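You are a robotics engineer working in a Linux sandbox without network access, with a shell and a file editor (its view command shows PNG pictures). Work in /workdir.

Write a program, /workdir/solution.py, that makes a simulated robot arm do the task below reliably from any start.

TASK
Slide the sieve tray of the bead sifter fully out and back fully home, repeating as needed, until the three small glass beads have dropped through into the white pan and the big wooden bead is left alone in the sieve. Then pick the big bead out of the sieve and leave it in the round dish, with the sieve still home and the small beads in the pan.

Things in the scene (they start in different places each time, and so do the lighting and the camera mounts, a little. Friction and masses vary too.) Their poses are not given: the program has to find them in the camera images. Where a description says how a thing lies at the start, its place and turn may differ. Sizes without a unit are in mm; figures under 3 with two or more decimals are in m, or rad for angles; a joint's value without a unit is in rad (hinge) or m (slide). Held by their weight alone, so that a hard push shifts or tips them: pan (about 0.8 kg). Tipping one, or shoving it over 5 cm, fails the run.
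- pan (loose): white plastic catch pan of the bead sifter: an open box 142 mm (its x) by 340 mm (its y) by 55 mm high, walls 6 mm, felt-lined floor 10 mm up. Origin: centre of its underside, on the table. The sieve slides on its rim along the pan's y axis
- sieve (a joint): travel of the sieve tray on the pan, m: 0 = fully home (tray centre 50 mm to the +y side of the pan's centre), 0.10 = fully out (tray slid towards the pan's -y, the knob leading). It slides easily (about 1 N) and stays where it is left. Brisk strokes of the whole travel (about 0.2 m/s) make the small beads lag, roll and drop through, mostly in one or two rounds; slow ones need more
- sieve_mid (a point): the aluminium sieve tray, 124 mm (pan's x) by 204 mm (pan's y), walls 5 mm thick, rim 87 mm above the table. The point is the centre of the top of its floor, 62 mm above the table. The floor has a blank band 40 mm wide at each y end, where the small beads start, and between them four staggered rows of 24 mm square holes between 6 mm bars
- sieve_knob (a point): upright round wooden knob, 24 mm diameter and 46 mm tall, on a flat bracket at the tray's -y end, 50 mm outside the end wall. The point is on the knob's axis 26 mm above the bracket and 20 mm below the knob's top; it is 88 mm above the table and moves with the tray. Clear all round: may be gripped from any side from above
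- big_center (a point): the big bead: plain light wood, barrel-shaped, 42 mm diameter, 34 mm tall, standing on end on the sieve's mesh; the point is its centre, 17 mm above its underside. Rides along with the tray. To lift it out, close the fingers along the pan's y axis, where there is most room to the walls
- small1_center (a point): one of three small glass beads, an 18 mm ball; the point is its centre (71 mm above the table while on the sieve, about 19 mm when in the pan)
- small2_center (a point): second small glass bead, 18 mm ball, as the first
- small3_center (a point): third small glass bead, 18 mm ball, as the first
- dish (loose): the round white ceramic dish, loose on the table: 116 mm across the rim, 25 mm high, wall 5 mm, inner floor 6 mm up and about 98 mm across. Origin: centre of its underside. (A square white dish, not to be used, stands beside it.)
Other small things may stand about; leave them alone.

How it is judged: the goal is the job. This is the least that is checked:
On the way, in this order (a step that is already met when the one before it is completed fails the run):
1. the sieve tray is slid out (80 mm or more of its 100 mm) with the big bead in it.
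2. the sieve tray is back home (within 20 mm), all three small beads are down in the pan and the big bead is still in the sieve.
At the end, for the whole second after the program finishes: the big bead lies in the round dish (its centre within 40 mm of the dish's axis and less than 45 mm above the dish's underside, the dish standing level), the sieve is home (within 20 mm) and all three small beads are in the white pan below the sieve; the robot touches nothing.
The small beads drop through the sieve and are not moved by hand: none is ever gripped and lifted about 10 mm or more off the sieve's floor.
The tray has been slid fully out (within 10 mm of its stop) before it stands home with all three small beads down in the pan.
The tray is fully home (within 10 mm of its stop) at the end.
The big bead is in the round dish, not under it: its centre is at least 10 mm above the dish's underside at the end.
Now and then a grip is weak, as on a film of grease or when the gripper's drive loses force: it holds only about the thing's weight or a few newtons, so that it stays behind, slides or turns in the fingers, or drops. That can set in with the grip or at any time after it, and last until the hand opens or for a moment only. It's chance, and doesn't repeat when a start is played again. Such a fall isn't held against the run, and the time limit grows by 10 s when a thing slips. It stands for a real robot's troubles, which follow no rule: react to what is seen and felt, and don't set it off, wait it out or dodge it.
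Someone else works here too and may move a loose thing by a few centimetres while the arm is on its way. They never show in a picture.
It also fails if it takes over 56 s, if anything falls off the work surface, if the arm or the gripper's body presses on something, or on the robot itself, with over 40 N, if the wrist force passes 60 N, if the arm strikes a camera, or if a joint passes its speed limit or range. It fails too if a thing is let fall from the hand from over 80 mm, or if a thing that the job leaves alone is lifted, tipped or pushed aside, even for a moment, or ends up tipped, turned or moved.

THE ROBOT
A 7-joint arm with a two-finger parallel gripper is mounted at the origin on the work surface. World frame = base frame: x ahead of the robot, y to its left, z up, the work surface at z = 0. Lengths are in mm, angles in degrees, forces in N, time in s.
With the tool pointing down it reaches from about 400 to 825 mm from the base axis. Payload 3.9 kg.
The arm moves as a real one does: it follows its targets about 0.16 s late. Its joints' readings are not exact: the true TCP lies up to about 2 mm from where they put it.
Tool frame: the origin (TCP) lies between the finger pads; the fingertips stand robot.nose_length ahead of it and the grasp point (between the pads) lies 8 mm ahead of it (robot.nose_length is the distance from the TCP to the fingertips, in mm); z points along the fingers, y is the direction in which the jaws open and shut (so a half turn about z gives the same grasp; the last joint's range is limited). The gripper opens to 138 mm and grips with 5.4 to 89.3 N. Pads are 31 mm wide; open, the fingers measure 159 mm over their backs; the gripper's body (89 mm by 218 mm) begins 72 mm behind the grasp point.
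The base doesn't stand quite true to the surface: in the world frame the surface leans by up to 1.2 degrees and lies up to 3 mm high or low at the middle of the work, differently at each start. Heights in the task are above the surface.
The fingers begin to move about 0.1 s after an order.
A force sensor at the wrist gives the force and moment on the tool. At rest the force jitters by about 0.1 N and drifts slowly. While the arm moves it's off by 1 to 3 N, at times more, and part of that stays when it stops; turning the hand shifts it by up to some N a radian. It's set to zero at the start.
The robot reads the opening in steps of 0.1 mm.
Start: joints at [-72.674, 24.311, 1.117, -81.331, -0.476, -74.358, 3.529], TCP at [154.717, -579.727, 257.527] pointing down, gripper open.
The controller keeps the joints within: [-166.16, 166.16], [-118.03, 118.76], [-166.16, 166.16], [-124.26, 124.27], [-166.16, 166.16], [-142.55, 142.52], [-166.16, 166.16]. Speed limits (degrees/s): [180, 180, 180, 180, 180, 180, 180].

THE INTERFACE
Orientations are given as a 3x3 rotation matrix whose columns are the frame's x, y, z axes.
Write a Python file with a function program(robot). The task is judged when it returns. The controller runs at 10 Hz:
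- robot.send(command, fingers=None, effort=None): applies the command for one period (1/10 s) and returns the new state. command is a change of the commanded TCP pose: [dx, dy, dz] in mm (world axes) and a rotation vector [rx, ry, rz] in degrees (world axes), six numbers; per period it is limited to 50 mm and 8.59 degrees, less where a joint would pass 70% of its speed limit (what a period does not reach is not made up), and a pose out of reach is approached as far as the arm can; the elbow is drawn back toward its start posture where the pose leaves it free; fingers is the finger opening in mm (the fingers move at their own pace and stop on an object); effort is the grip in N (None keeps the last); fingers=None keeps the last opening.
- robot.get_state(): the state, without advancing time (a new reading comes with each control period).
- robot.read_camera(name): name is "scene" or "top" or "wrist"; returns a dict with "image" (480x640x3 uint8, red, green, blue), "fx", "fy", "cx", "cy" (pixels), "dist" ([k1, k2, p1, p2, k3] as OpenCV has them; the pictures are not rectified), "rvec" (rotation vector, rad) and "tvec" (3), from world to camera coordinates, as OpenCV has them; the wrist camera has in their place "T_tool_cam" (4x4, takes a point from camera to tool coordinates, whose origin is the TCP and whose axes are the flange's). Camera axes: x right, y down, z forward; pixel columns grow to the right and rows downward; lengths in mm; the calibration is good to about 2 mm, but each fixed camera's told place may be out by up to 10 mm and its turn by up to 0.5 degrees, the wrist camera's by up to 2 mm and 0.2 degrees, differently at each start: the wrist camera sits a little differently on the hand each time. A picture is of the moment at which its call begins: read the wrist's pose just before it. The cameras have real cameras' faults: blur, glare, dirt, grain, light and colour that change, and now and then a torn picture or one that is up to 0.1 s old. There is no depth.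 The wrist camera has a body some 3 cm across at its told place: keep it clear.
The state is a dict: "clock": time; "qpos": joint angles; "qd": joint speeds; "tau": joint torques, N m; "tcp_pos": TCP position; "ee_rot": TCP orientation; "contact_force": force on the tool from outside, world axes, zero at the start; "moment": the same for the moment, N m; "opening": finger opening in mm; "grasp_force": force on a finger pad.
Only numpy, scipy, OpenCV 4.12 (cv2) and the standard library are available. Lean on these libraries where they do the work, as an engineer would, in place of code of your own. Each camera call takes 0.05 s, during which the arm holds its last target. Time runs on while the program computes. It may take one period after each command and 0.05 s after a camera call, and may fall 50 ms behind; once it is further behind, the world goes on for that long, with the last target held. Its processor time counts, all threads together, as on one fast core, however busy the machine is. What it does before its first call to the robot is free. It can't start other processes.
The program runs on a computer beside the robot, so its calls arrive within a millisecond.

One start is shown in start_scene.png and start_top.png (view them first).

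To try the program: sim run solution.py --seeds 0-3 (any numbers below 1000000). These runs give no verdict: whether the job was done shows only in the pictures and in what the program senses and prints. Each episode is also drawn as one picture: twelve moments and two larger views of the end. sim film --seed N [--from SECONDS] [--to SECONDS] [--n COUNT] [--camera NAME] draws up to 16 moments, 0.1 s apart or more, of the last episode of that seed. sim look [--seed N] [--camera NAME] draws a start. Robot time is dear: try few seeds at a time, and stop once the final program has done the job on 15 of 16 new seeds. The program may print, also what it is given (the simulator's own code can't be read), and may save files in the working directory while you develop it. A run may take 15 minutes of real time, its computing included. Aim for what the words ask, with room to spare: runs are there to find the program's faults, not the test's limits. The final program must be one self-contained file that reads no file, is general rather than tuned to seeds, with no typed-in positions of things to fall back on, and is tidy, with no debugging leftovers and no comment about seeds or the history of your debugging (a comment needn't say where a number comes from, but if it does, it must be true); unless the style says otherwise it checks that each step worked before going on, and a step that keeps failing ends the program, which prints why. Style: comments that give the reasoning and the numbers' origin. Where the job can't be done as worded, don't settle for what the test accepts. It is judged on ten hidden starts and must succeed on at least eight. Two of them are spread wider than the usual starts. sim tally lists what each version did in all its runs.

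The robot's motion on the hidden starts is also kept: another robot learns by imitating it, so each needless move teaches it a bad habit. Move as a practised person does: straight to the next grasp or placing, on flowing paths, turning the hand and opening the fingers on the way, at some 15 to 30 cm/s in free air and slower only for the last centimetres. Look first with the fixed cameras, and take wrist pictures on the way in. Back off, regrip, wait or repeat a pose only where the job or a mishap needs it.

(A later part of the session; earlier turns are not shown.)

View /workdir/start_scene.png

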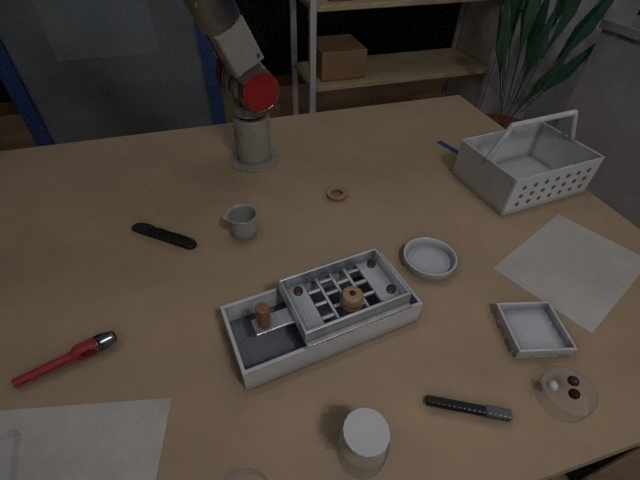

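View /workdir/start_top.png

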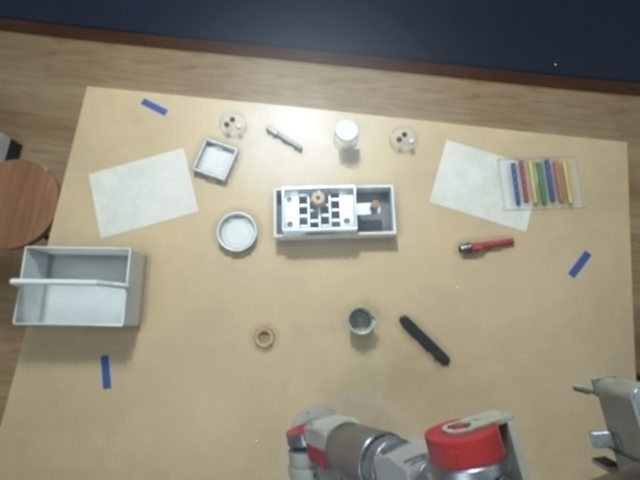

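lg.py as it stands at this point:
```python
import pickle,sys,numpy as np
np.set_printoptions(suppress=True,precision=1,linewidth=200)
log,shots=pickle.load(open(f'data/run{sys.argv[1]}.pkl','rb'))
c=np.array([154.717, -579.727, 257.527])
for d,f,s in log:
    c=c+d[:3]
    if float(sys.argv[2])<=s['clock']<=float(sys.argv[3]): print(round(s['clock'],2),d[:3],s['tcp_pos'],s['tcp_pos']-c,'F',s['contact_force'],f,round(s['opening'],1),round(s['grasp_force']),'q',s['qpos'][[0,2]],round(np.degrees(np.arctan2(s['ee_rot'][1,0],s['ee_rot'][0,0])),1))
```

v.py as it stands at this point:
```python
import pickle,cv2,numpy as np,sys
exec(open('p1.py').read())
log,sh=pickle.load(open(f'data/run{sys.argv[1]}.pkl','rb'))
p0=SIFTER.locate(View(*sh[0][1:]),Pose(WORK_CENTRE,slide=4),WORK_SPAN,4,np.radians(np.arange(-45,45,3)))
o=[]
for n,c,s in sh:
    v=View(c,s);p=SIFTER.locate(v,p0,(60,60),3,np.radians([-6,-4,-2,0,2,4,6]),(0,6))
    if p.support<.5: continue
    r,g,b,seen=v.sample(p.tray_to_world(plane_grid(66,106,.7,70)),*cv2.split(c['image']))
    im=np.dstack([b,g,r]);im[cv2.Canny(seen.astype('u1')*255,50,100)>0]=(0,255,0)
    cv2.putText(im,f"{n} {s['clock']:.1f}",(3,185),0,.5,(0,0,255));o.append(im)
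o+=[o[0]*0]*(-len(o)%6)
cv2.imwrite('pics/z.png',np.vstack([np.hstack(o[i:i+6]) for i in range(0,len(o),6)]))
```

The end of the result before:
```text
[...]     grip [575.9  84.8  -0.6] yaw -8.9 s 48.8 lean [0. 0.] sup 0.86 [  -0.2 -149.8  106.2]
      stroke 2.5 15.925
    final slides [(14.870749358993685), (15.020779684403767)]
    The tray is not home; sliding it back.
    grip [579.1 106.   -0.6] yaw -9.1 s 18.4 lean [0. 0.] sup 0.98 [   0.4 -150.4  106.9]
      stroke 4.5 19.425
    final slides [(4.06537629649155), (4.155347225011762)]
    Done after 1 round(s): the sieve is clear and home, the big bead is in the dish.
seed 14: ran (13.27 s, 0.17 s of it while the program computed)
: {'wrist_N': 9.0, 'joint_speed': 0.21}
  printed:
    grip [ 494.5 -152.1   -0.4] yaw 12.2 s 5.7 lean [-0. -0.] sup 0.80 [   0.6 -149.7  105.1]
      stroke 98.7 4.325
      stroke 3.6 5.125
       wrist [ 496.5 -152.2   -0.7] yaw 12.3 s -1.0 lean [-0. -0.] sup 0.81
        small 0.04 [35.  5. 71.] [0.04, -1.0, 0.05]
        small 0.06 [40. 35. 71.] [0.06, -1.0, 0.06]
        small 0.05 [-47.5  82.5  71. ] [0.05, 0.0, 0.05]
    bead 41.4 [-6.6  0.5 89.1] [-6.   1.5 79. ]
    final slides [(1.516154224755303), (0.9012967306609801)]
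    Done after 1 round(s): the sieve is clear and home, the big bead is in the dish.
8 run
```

View /workdir/pics/z.png

```bash
cd /workdir; awk '/^seed 13:/,/^seed 14:/' out.txt | cut -c1-130; python3 lg.py 13 3.6 8.5;  python3 lg.py 7 3.8 7; cp $(ls -t pics/film_*_13.png|head -1) pics/a.png;  cp $(ls -t pics/film_*_7.png|head -1) pics/b.png; python3 v.py 12; cp pics/z.png pics/c.png
```

View /workdir/pics/a.png

View /workdir/pics/c.png

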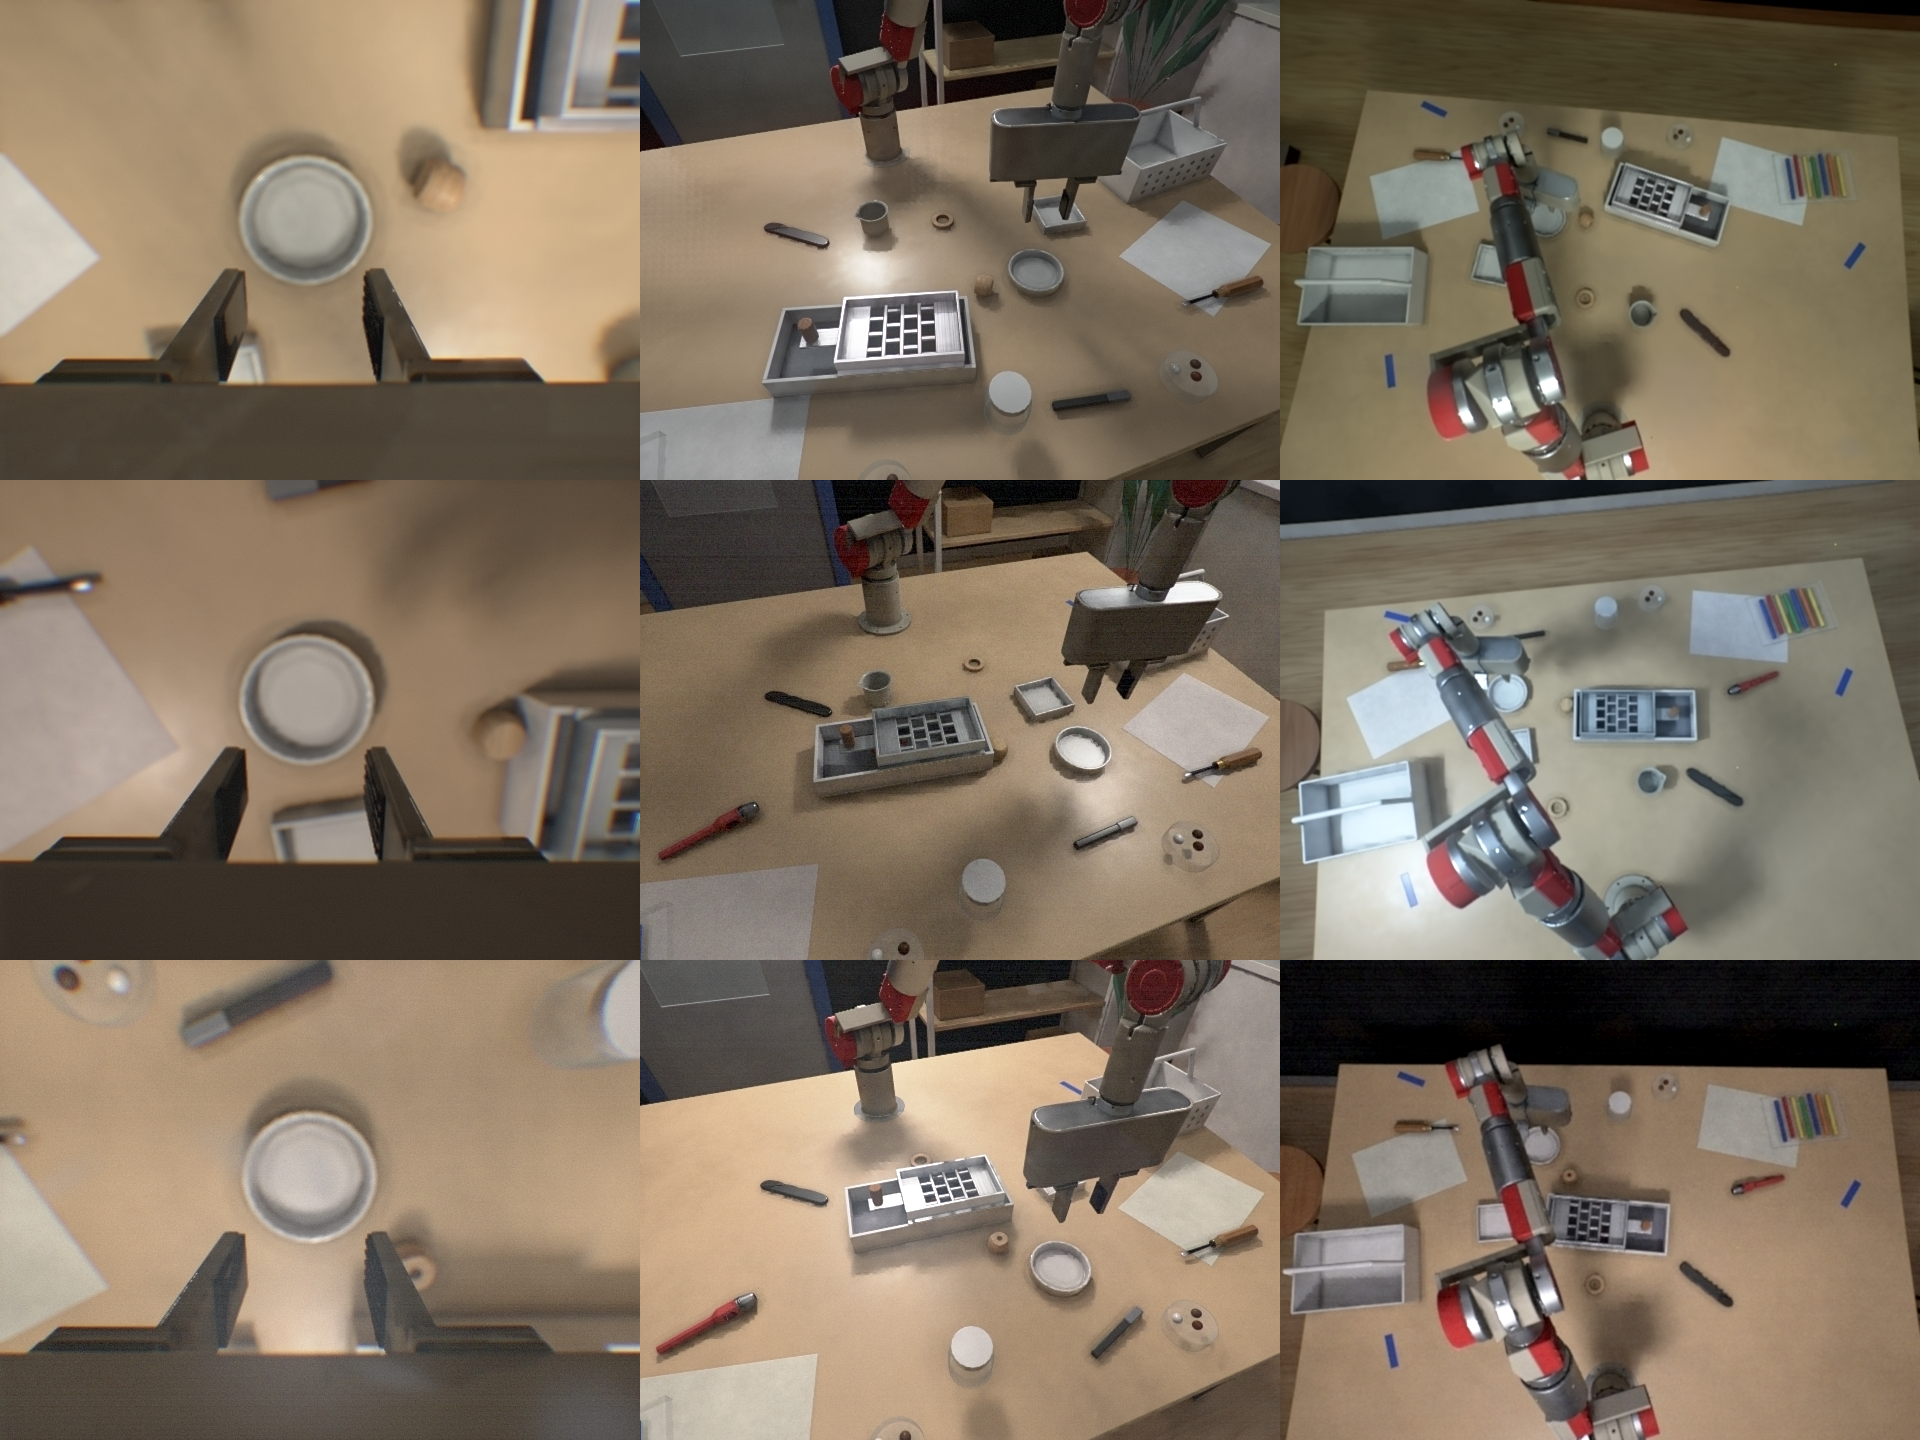

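```text
seed 13: ran (21.62 s, 0.23 s of it while the program computed)
  peaks (forces smoothed over 0.04 s; joint_speed as a share of its limit): {'wrist_N': 12.33, 'joint_speed': 0.17}; upsets: ['dis
  printed:
    found [574.9  48.6   0. ] yaw -8.4 s 1.4 lean [ 0. -0.] sup 0.93
    163 [563.4  36.5  -0.6] yaw -8.5 s 1.4 lean [ 0.1 -0. ] sup 1.00
    94 [563.1  37.1  -1.1] yaw -8.5 s 0.6 lean [0.1 0. ] sup 0.89
    47 [563.1  38.2  -1.1] yaw -8.4 s 1.4 lean [ 0.1 -0. ] sup 0.92
    16 [563.1  37.9  -0.4] yaw -8.2 s 1.3 lean [-0.  0.] sup 0.89
    grip [563.4  39.9  -0.6] yaw -8.2 s 0.5 lean [ 0.  -0.1] sup 0.88 [  -2.  -149.7  104.3]
      stroke 101.3 4.975
      stroke 1.6 5.675
       scene [570.2  49.3  -0.6] yaw -8.7 s 10.0 lean [-0.  0.] sup 0.69
       top [583.8  54.7  -0.6] yaw -8.5 s -0.5 lean [-0. -0.] sup 0.72
       wrist [571.7  45.   -0.6] yaw -8.4 s 1.5 lean [ 0. -0.] sup 0.72
        small 0.06 [-45.  80.  71.] [0.09, 0.03, -1.0]
    145 [569.   40.   -0.6] yaw -9.1 s 1.3 lean [-0.   0.1] sup 0.78 [16.5  4.5 79. ]
        small 0.08 [-45.  80.  71.] [0.09, 0.03, 0.08]
    83 [569.2  41.2  -1. ] yaw -8.9 s 1.8 lean [0.  0.1] sup 0.75 [16.5  4.5 79. ]
        small 0.08 [-45.   82.5  71. ] [0.09, 0.03, 0.08]
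    42 [570.3  51.7  -1.3] yaw -8.8 s 12.2 lean [0.1 0.5] sup 0.73 [15.   4.5 79. ]
        small 0.06 [37.5 82.5 71. ] [0.05, 0.0, 0.07]
    bead 41.675999999999995 [16.8  4.3 89.4] [16.5  4.5 79. ]
    dish [530.8 341.2  -1. ] yaw -0.0 s 0.0 lean [-0.  0.] sup 0.98
      dish True [560.9 350.7  -1.4] 0.98
      dish True [560.8 350.7  -1.5] 0.9
      dish True [559.9 351.5  -5.4] 0.81
      dish True [559.2 351.5  -3.4] 0.97
      dish True [559.7 350.7  -2.7] 1.0
    final slides [np.float64(46.63895061557705), np.float64(66.7331140524885)]
    The tray is not home; sliding it back.
    192 [577.4  95.3  -1.2] yaw -9.0 s 56.6 lean [0.  0.1] sup 0.83
    118 [577.8  95.1  -0.9] yaw -9.1 s 56.7 lean [ 0.1 -0. ] sup 0.92
    64 [576.5  87.3  -1. ] yaw -9.1 s 49.3 lean [-0.1  0.1] sup 0.89
    41 [577.2  91.1  -0.9] yaw -9.1 s 53.2 lean [0. 0.] sup 0.88
    16 [576.7  87.1  -0.3] yaw -9.1 s 49.4 lean [-0.  0.] sup 0.83
    grip [575.9  84.8  -0.6] yaw -8.9 s 48.8 lean [0. 0.] sup 0.86 [  -0.2 -149.8  106.2]
      stroke 2.5 15.925
    final slides [np.float64(14.870749358993685), np.float64(15.020779684403767)]
    The tray is not home; sliding it back.
    125 [579.4 106.   -0.1] yaw -9.3 s 15.9 lean [-0.  0.] sup 1.00
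    82 [579.4 105.6  -0.6] yaw -9.3 s 15.3 lean [-0.   0.1] sup 1.00
    63 [579.3 105.4  -0.8] yaw -9.2 s 14.9 lean [-0.   0.1] sup 1.00
    26 [579.5 105.9  -0.2] yaw -9.3 s 15.7 lean [-0.1  0.1] sup 1.00
    5 [579.4 106.1  -0.1] yaw -9.2 s 16.0 lean [-0.  0.] sup 1.00
    grip [579.1 106.   -0.6] yaw -9.1 s 18.4 lean [0. 0.] sup 0.98 [   0.4 -150.4  106.9]
      stroke 4.5 19.425
    final slides [np.float64(4.06537629649155), np.float64(4.155347225011762)]
    Done after 1 round(s): the sieve is clear and home, the big bead is in the dish.
    REC data/r_1799216439111845702.pkl
seed 14: ran (13.27 s, 0.17 s of it while the program computed)
3.62 [ 0.   0.  -2.2] [546.  -72.6 110.7] [-1.9 -6.9  6. ] F [ 1.3 -4.2 -2. ] 60.0 60.0 0 q [-14.4  14.1] -9.0
3.73 [0. 0. 0.] [546.3 -74.1 107.1] [-1.5 -8.4  2.4] F [ 1.2 -4.3 -1.9] None 60.0 0 q [-14.2  13.6] -9.1
3.83 [0. 0. 0.] [546.9 -70.7 105.6] [-0.9 -5.   0.9] F [ 1.8 -3.8 -1.4] None 60.0 0 q [-13.6  13.2] -8.8
3.92 [0. 0. 0.] [546.9 -66.5 104.7] [-0.9 -0.8  0.1] F [ 1.1 -3.8 -1.4] 0 60.0 0 q [-12.8  12.7] -8.4
4.03 [0. 0. 0.] [546.7 -62.4 104.1] [-1.1  3.3 -0.6] F [ 1.3 -4.5 -1.7] None 43.2 0 q [-12.1  12.2] -8.0
4.12 [0. 0. 0.] [546.9 -59.2 103.7] [-0.9  6.5 -1. ] F [ 2.  -1.3 -0.4] None 23.7 9 q [-11.7  12.1] -7.8
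4.28 [-0.3 -2.1 -0. ] [546.9 -59.6 103.7] [-0.6  8.2 -1. ] F [ 1.2 -2.3  2.2] None 23.7 9 q [-11.4  11.5] -7.8
4.38 [ -1.6 -10.9  -0. ] [546.3 -63.7 103.7] [ 0.4 15.1 -1. ] F [ 1.3 -2.7  0.5] None 23.7 9 q [-11.4  11. ] -7.8
4.47 [ -2.9 -20.1  -0. ] [545.2 -71.4 103.7] [ 2.2 27.4 -1. ] F [ 0.9 -1.2 -0.1] None 23.7 9 q [-11.8  10.4] -7.8
4.58 [ -3.4 -23.8  -0. ] [543.3 -88.  103.6] [ 3.7 34.6 -1. ] F [ 1.1 -2.5  0.1] None 23.7 9 q [-13.    9.7] -7.8
4.67 [ -2.9 -20.1  -0. ] [ 540.6 -109.3  103.5] [ 3.9 33.5 -1.1] F [ 1.  -2.1 -0.9] None 23.7 9 q [-14.7   9. ] -7.9
4.78 [ -1.6 -10.9  -0. ] [ 537.9 -130.2  103.5] [ 2.9 23.5 -1.2] F [ 0.7 -3.5 -1.4] None 23.7 9 q [-16.4   8.4] -8.0
4.88 [-0.3 -2.1 -0. ] [ 535.1 -146.7  103.4] [ 0.4  9.1 -1.2] F [ 0.7 -3.3 -1.5] None 23.7 9 q [-17.7   7.9] -8.3
4.97 [0. 0. 0.] [ 532.2 -158.8  103.4] [-2.6 -3.  -1.2] F [ 0.7 -5.8 -4.6] None 23.7 9 q [-18.3   7.2] -9.0
5.08 [0.3 2.2 0. ] [ 530.6 -162.8  103.5] [-4.5 -9.2 -1.2] F [ 1.2 -4.8 -5.7] None 23.7 9 q [-18.3   6.6] -9.3
5.17 [ 1.6 11.4  0. ] [ 531.8 -160.6  103.9] [ -5.  -18.3  -0.8] F [ 1.8 -6.1 -4.8] None 23.7 9 q [-17.9   6.4] -9.1
5.28 [ 3.  20.9  0. ] [ 534.5 -149.8  103.7] [ -5.2 -28.5  -1. ] F [ 0.7 -5.  -5.9] None 23.7 9 q [-16.7   6.3] -8.9
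5.38 [ 3.6 24.8  0. ] [ 539.2 -131.7  103.7] [ -4.1 -35.1  -1. ] F [ 1.7 -6.6 -6. ] None 23.7 9 q [-14.8   6.3] -8.6
5.47 [ 3.  20.9  0. ] [ 544.6 -109.3  103.7] [ -1.8 -33.6  -1. ] F [ 0.7 -3.3 -6.6] None 23.7 9 q [-12.5   6.2] -8.5
5.58 [ 1.6 11.4  0. ] [549.4 -85.3 103.6] [  1.4 -20.9  -1.1] F [ 2.2 -4.7 -4.5] None 23.7 9 q [-10.3   6.5] -8.4
5.67 [0.3 2.2 0. ] [554.  -62.6 103.7] [ 5.6 -0.4 -1. ] F [ 1.3 -5.2 -4.9] None 23.7 9 q [-8.1  6.7] -7.7
5.92 [0. 0. 0.] [551.3 -59.2 103.7] [ 3.   2.9 -1. ] F [ 1.9 -2.5 -4.3] 60.0 23.7 9 q [-7.1  5.9] -8.2
6.03 [0. 0. 0.] [549.3 -61.8 104.9] [1.  0.3 0.2] F [ 1.6 -3.8 -0.8] 60.0 40.6 0 q [-7.1  5.6] -8.4
6.12 [0. 0. 0.] [548.1 -62.8 105. ] [-0.3 -0.6  0.3] F [ 1.5 -3.7 -1.5] 60.0 57.3 0 q [-7.   5.4] -8.5
6.22 [0. 0. 6.] [547.6 -62.7 105.2] [-0.7 -0.6 -5.5] F [ 2.  -3.5 -1.6] 72.0 59.6 0 q [-6.9  5.1] -8.5
6.33 [ 0.  0. 12.] [546.  -62.5 107.8] [ -2.3  -0.4 -14.9] F [ 1.7 -3.6 -2.1] 72.0 69.7 0 q [-6.7  4.9] -8.5
6.42 [ 0.1  0.4 16.7] [543.  -62.1 116.2] [ -5.4  -0.5 -23.2] F [ 1.6 -4.4 -2.6] 72.0 71.8 0 q [-6.6  4.7] -8.4
6.53 [1.1 3.8 7.9] [545.3 -61.9 130.4] [ -4.2  -4.  -16.8] F [ 3.4 -3.9 -1.5] 72.0 71.9 0 q [-6.4  4.6] -8.4
6.62 [2.1 7.3 6.8] [548.8 -59.9 141.9] [ -2.9  -9.3 -12.2] F [ 2.2 -4.2 -1.1] 72.0 72.0 0 q [-6.1  4.5] -8.4
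6.72 [ 3.4 11.6  6. ] [550.2 -55.9 150. ] [ -4.8 -17.  -10.1] F [ 1.1 -5.5 -1.7] 72.0 72.0 0 q [-5.6  4.4] -8.7
6.83 [ 4.9 16.9  4.8] [552.1 -49.8 156.6] [ -7.9 -27.8  -8.3] F [ 1.6 -4.3 -1. ] 72.0 72.0 0 q [-4.7  4.2] -9.1
6.92 [ 6.5 22.4  2.4] [556.3 -36.9 162.3] [-10.2 -37.3  -5.1] F [ 0.7 -4.5 -2.4] 72.0 72.0 0 q [-3.2  4. ] -9.3
7.08 [12.5 39.9 -3.2] [565.8  -3.3 169.5] [-13.2 -43.6   5.4] F [-0.  -4.8 -0.9] 72.0 72.0 0 q [-0.6  4.8] -8.7
7.17 [ 6.3 20.9 -6.4] [574.7  23.  169.1] [-10.5 -38.2  11.4] F [ 1.  -3.5  0.5] 72.0 72.0 0 q [1.8 5.2] -8.7
7.33 [  6.8  23.2 -16.4] [584.8  64.1 162.9] [ -7.2 -20.4  21.6] F [ 0.6 -0.3  0.2] 72.0 72.0 0 q [5.2 5.8] -7.8
7.42 [  1.6   5.3 -10.9] [589.5  78.3 152.2] [ -4.  -11.4  21.9] F [ 1.6 -3.9 -0.6] 72.0 72.0 0 q [6.6 5.8] -8.0
7.58 [  0.3   0.8 -16.9] [592.5  91.  135.9] [-1.3  0.4 22.5] F [ 1.1 -4.4 -0.8] 72.0 72.0 0 q [7.9 5.8] -8.0
7.67 [  0.    0.  -10.5] [597.2  94.7 124.6] [ 3.4  4.1 21.7] F [ 1.7 -2.7 -1.1] 72.0 72.0 0 q [8.1 5.7] -8.0
7.78 [ 0.   0.  -7.3] [597.7  94.3 111.9] [ 3.9  3.7 16.3] F [ 2.9 -3.6 -0.8] 72.0 72.0 0 q [8.3 5.5] -8.1
7.88 [ 0.   0.  -4.7] [594.   91.3 101.5] [ 0.1  0.6 10.6] F [ 0.8 -3.3 -1.8] 72.0 72.0 0 q [8.4 5.1] -8.3
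7.97 [ 0.   0.  -2.9] [594.5  90.4  95. ] [ 0.7 -0.2  7. ] F [ 1.8 -4.  -1.6] 72.0 72.0 0 q [8.5 4.8] -8.4
8.07 [0. 0. 0.] [594.3  89.9  90.8] [ 0.5 -0.7  2.8] F [ 1.5 -4.  -1.9] None 72.0 0 q [8.7 4.6] -8.4
8.18 [0. 0. 0.] [594.2  90.1  89.1] [ 0.4 -0.5  1.1] F [ 1.7 -3.7 -1.7] 0 72.0 0 q [8.8 4.4] -8.4
8.28 [0. 0. 0.] [594.1  90.4  88.6] [ 0.3 -0.3  0.6] F [ 1.5 -3.6 -1.5] None 55.2 0 q [8.9 4.2] -8.4
8.38 [0. 0. 0.] [594.1  90.4  88.4] [ 0.2 -0.2  0.4] F [ 1.9 -3.6 -0.7] None 41.7 18 q [9.  4.1] -8.4
8.47 [-0.  0.  6.] [594.   90.5  88.4] [ 0.2 -0.2 -5.6] F [ 1.9 -3.8 -0.4] None 41.7 18 q [9.2 3.9] -8.4
3.84 [0. 0. 0.] [543.2 -35.7 107.1] [ 0.5 -0.7  1.2] F [-2.3  1.4 -1.3] 0 60.0 0 q [-10.7  14.1] -10.2
3.94 [0. 0. 0.] [542.5 -35.3 106.1] [-0.3 -0.2  0.2] F [-2.3  1.2 -1.2] None 43.2 0 q [-10.3  13.5] -10.1
4.04 [0. 0. 0.] [542.  -34.7 105.6] [-0.7  0.4 -0.3] F [-1.5  1.   0.1] None 23.7 9 q [-9.8 13. ] -10.2
4.19 [-0.4 -2.1 -0. ] [541.9 -35.  105.5] [-0.4  2.2 -0.4] F [0.6 2.  3.2] None 23.7 9 q [-9.4 12.3] -10.1
4.29 [ -1.8 -10.9  -0. ] [541.4 -36.4 105.5] [ 0.8 11.7 -0.4] F [-0.5  3.5  3.9] None 23.7 9 q [-9.2 11.9] -10.2
4.39 [ -3.4 -20.1  -0. ] [540.3 -42.8 105.4] [ 3.1 25.4 -0.5] F [0.1 4.1 2.5] None 23.7 9 q [-9.5 11.3] -10.2
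4.49 [ -4.  -23.8  -0. ] [537.7 -58.1 105.2] [ 4.6 33.8 -0.7] F [-0.   3.9  0.7] None 23.7 9 q [-10.6  10.6] -10.2
4.59 [ -3.4 -20.1  -0. ] [533.8 -79.1 104.8] [ 4.  33.  -1.1] F [-0.7  2.8  1.2] None 23.7 9 q [-12.3   9.8] -10.3
4.69 [ -1.8 -10.9  -0. ] [529.9 -99.7 104.4] [ 2.  23.3 -1.4] F [-1.2  0.8 -0. ] None 23.7 9 q [-13.9   9.1] -10.4
4.79 [-0.4 -2.1 -0. ] [ 526.9 -115.2  104.2] [-0.7  9.8 -1.7] F [-2.1  2.3 -0.8] None 23.7 9 q [-15.1   8.5] -10.6
4.89 [0. 0. 0.] [ 524.8 -125.4  104.1] [-2.8 -0.4 -1.8] F [-2.6  1.4 -3.7] None 23.7 9 q [-15.9   8. ] -10.7
4.99 [0.4 2.2 0. ] [ 523.9 -128.5  104. ] [-4.1 -5.7 -1.8] F [-2.9  0.7 -5. ] None 23.7 9 q [-15.8   7.5] -10.7
5.09 [ 1.9 11.5  0. ] [ 525.  -126.8  104.6] [ -4.9 -15.5  -1.3] F [-2.6  0.2 -5.3] None 23.7 9 q [-15.3   7.2] -10.6
5.19 [ 3.6 21.1  0. ] [ 526.1 -121.   105. ] [ -7.3 -30.8  -0.9] F [-2.2 -1.  -5.5] None 23.7 9 q [-14.1   6.5] -10.6
5.29 [ 4.2 25.   0. ] [ 528.7 -105.   105.2] [ -9.  -39.8  -0.7] F [-3.9 -3.4 -5.8] None 23.9 9 q [-12.3   6.4] -10.7
5.39 [ 3.6 21.1  0. ] [533.8 -79.8 105.1] [ -7.4 -35.7  -0.8] F [-2.2 -0.4 -5.7] None 23.7 9 q [-9.9  6.6] -10.4
5.49 [ 1.9 11.5  0. ] [539.8 -53.5 105.5] [ -3.4 -20.9  -0.4] F [-2.2  3.1 -5.1] None 23.7 9 q [-7.6  7.1] -10.1
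5.59 [0.4 2.2 0. ] [543.3 -30.4 105.8] [-0.2 -0.  -0.2] F [-0.9 10.2 -6. ] None 23.7 9 q [-5.2  7.1] -9.5
5.84 [0.8 5.2 0. ] [543.7 -28.2 105.8] [-0.6 -3.1 -0.1] F [-2.6  1.5 -4.2] None 23.7 9 q [-4.3  6.4] -9.6
5.94 [0.8 5.2 0. ] [543.4 -27.6 105.8] [-1.8 -7.7 -0.1] F [-3.   0.5 -5. ] None 23.7 9 q [-4.   6.2] -9.9
6.04 [0. 0. 0.] [542.6 -25.4 105.9] [-2.5 -5.5 -0.1] F [-2.6  0.8 -4.5] None 23.7 9 q [-3.6  6. ] -10.3
6.14 [0.4 2.9 0. ] [542.9 -22.5 105.9] [-2.6 -5.5 -0. ] F [-3.3  0.7 -4.3] None 23.7 9 q [-3.1  5.8] -10.3
6.24 [0. 0. 0.] [543.4 -19.7 105.9] [-2.2 -2.7  0. ] F [-3.7  1.2 -3.4] 60.0 23.7 9 q [-2.7  5.5] -10.2
6.34 [0. 0. 0.] [546.5 -16.4 106.7] [1.  0.6 0.8] F [-2.7  1.7 -0.6] 60.0 40.6 0 q [-2.2  5.3] -10.2
6.44 [0. 0. 0.] [547.8 -15.4 106.7] [2.3 1.6 0.8] F [-2.6  1.9 -0.8] 60.0 57.3 0 q [-1.9  5.1] -10.1
6.54 [0. 0. 6.] [547.1 -16.3 106.6] [ 1.5  0.7 -5.3] F [-2.6  1.7 -1.8] 72.0 59.6 0 q [-1.8  4.8] -10.2
6.64 [ 0.  0. 12.] [546.1 -16.5 108.3] [  0.5   0.5 -15.6] F [-1.4  1.4 -1.4] 72.0 69.7 0 q [-1.6  4.6] -10.2
6.74 [ 0.1  0.6 16.3] [544.8 -16.7 115.8] [ -0.9  -0.4 -24.4] F [-3.9  0.4 -2.4] 72.0 71.8 0 q [-1.6  4.4] -10.1
6.84 [0.6 4.5 8.4] [546.  -16.3 130.2] [ -0.2  -4.5 -18.4] F [-2.2  0.3 -1.1] 72.0 71.9 0 q [-1.4  4.2] -10.1
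6.94 [1.2 8.4 7.1] [546.7 -13.3 142.1] [ -0.8  -9.9 -13.6] F [-2.9  0.4 -0.6] 72.0 72.0 0 q [-1.   4.2] -9.9
```

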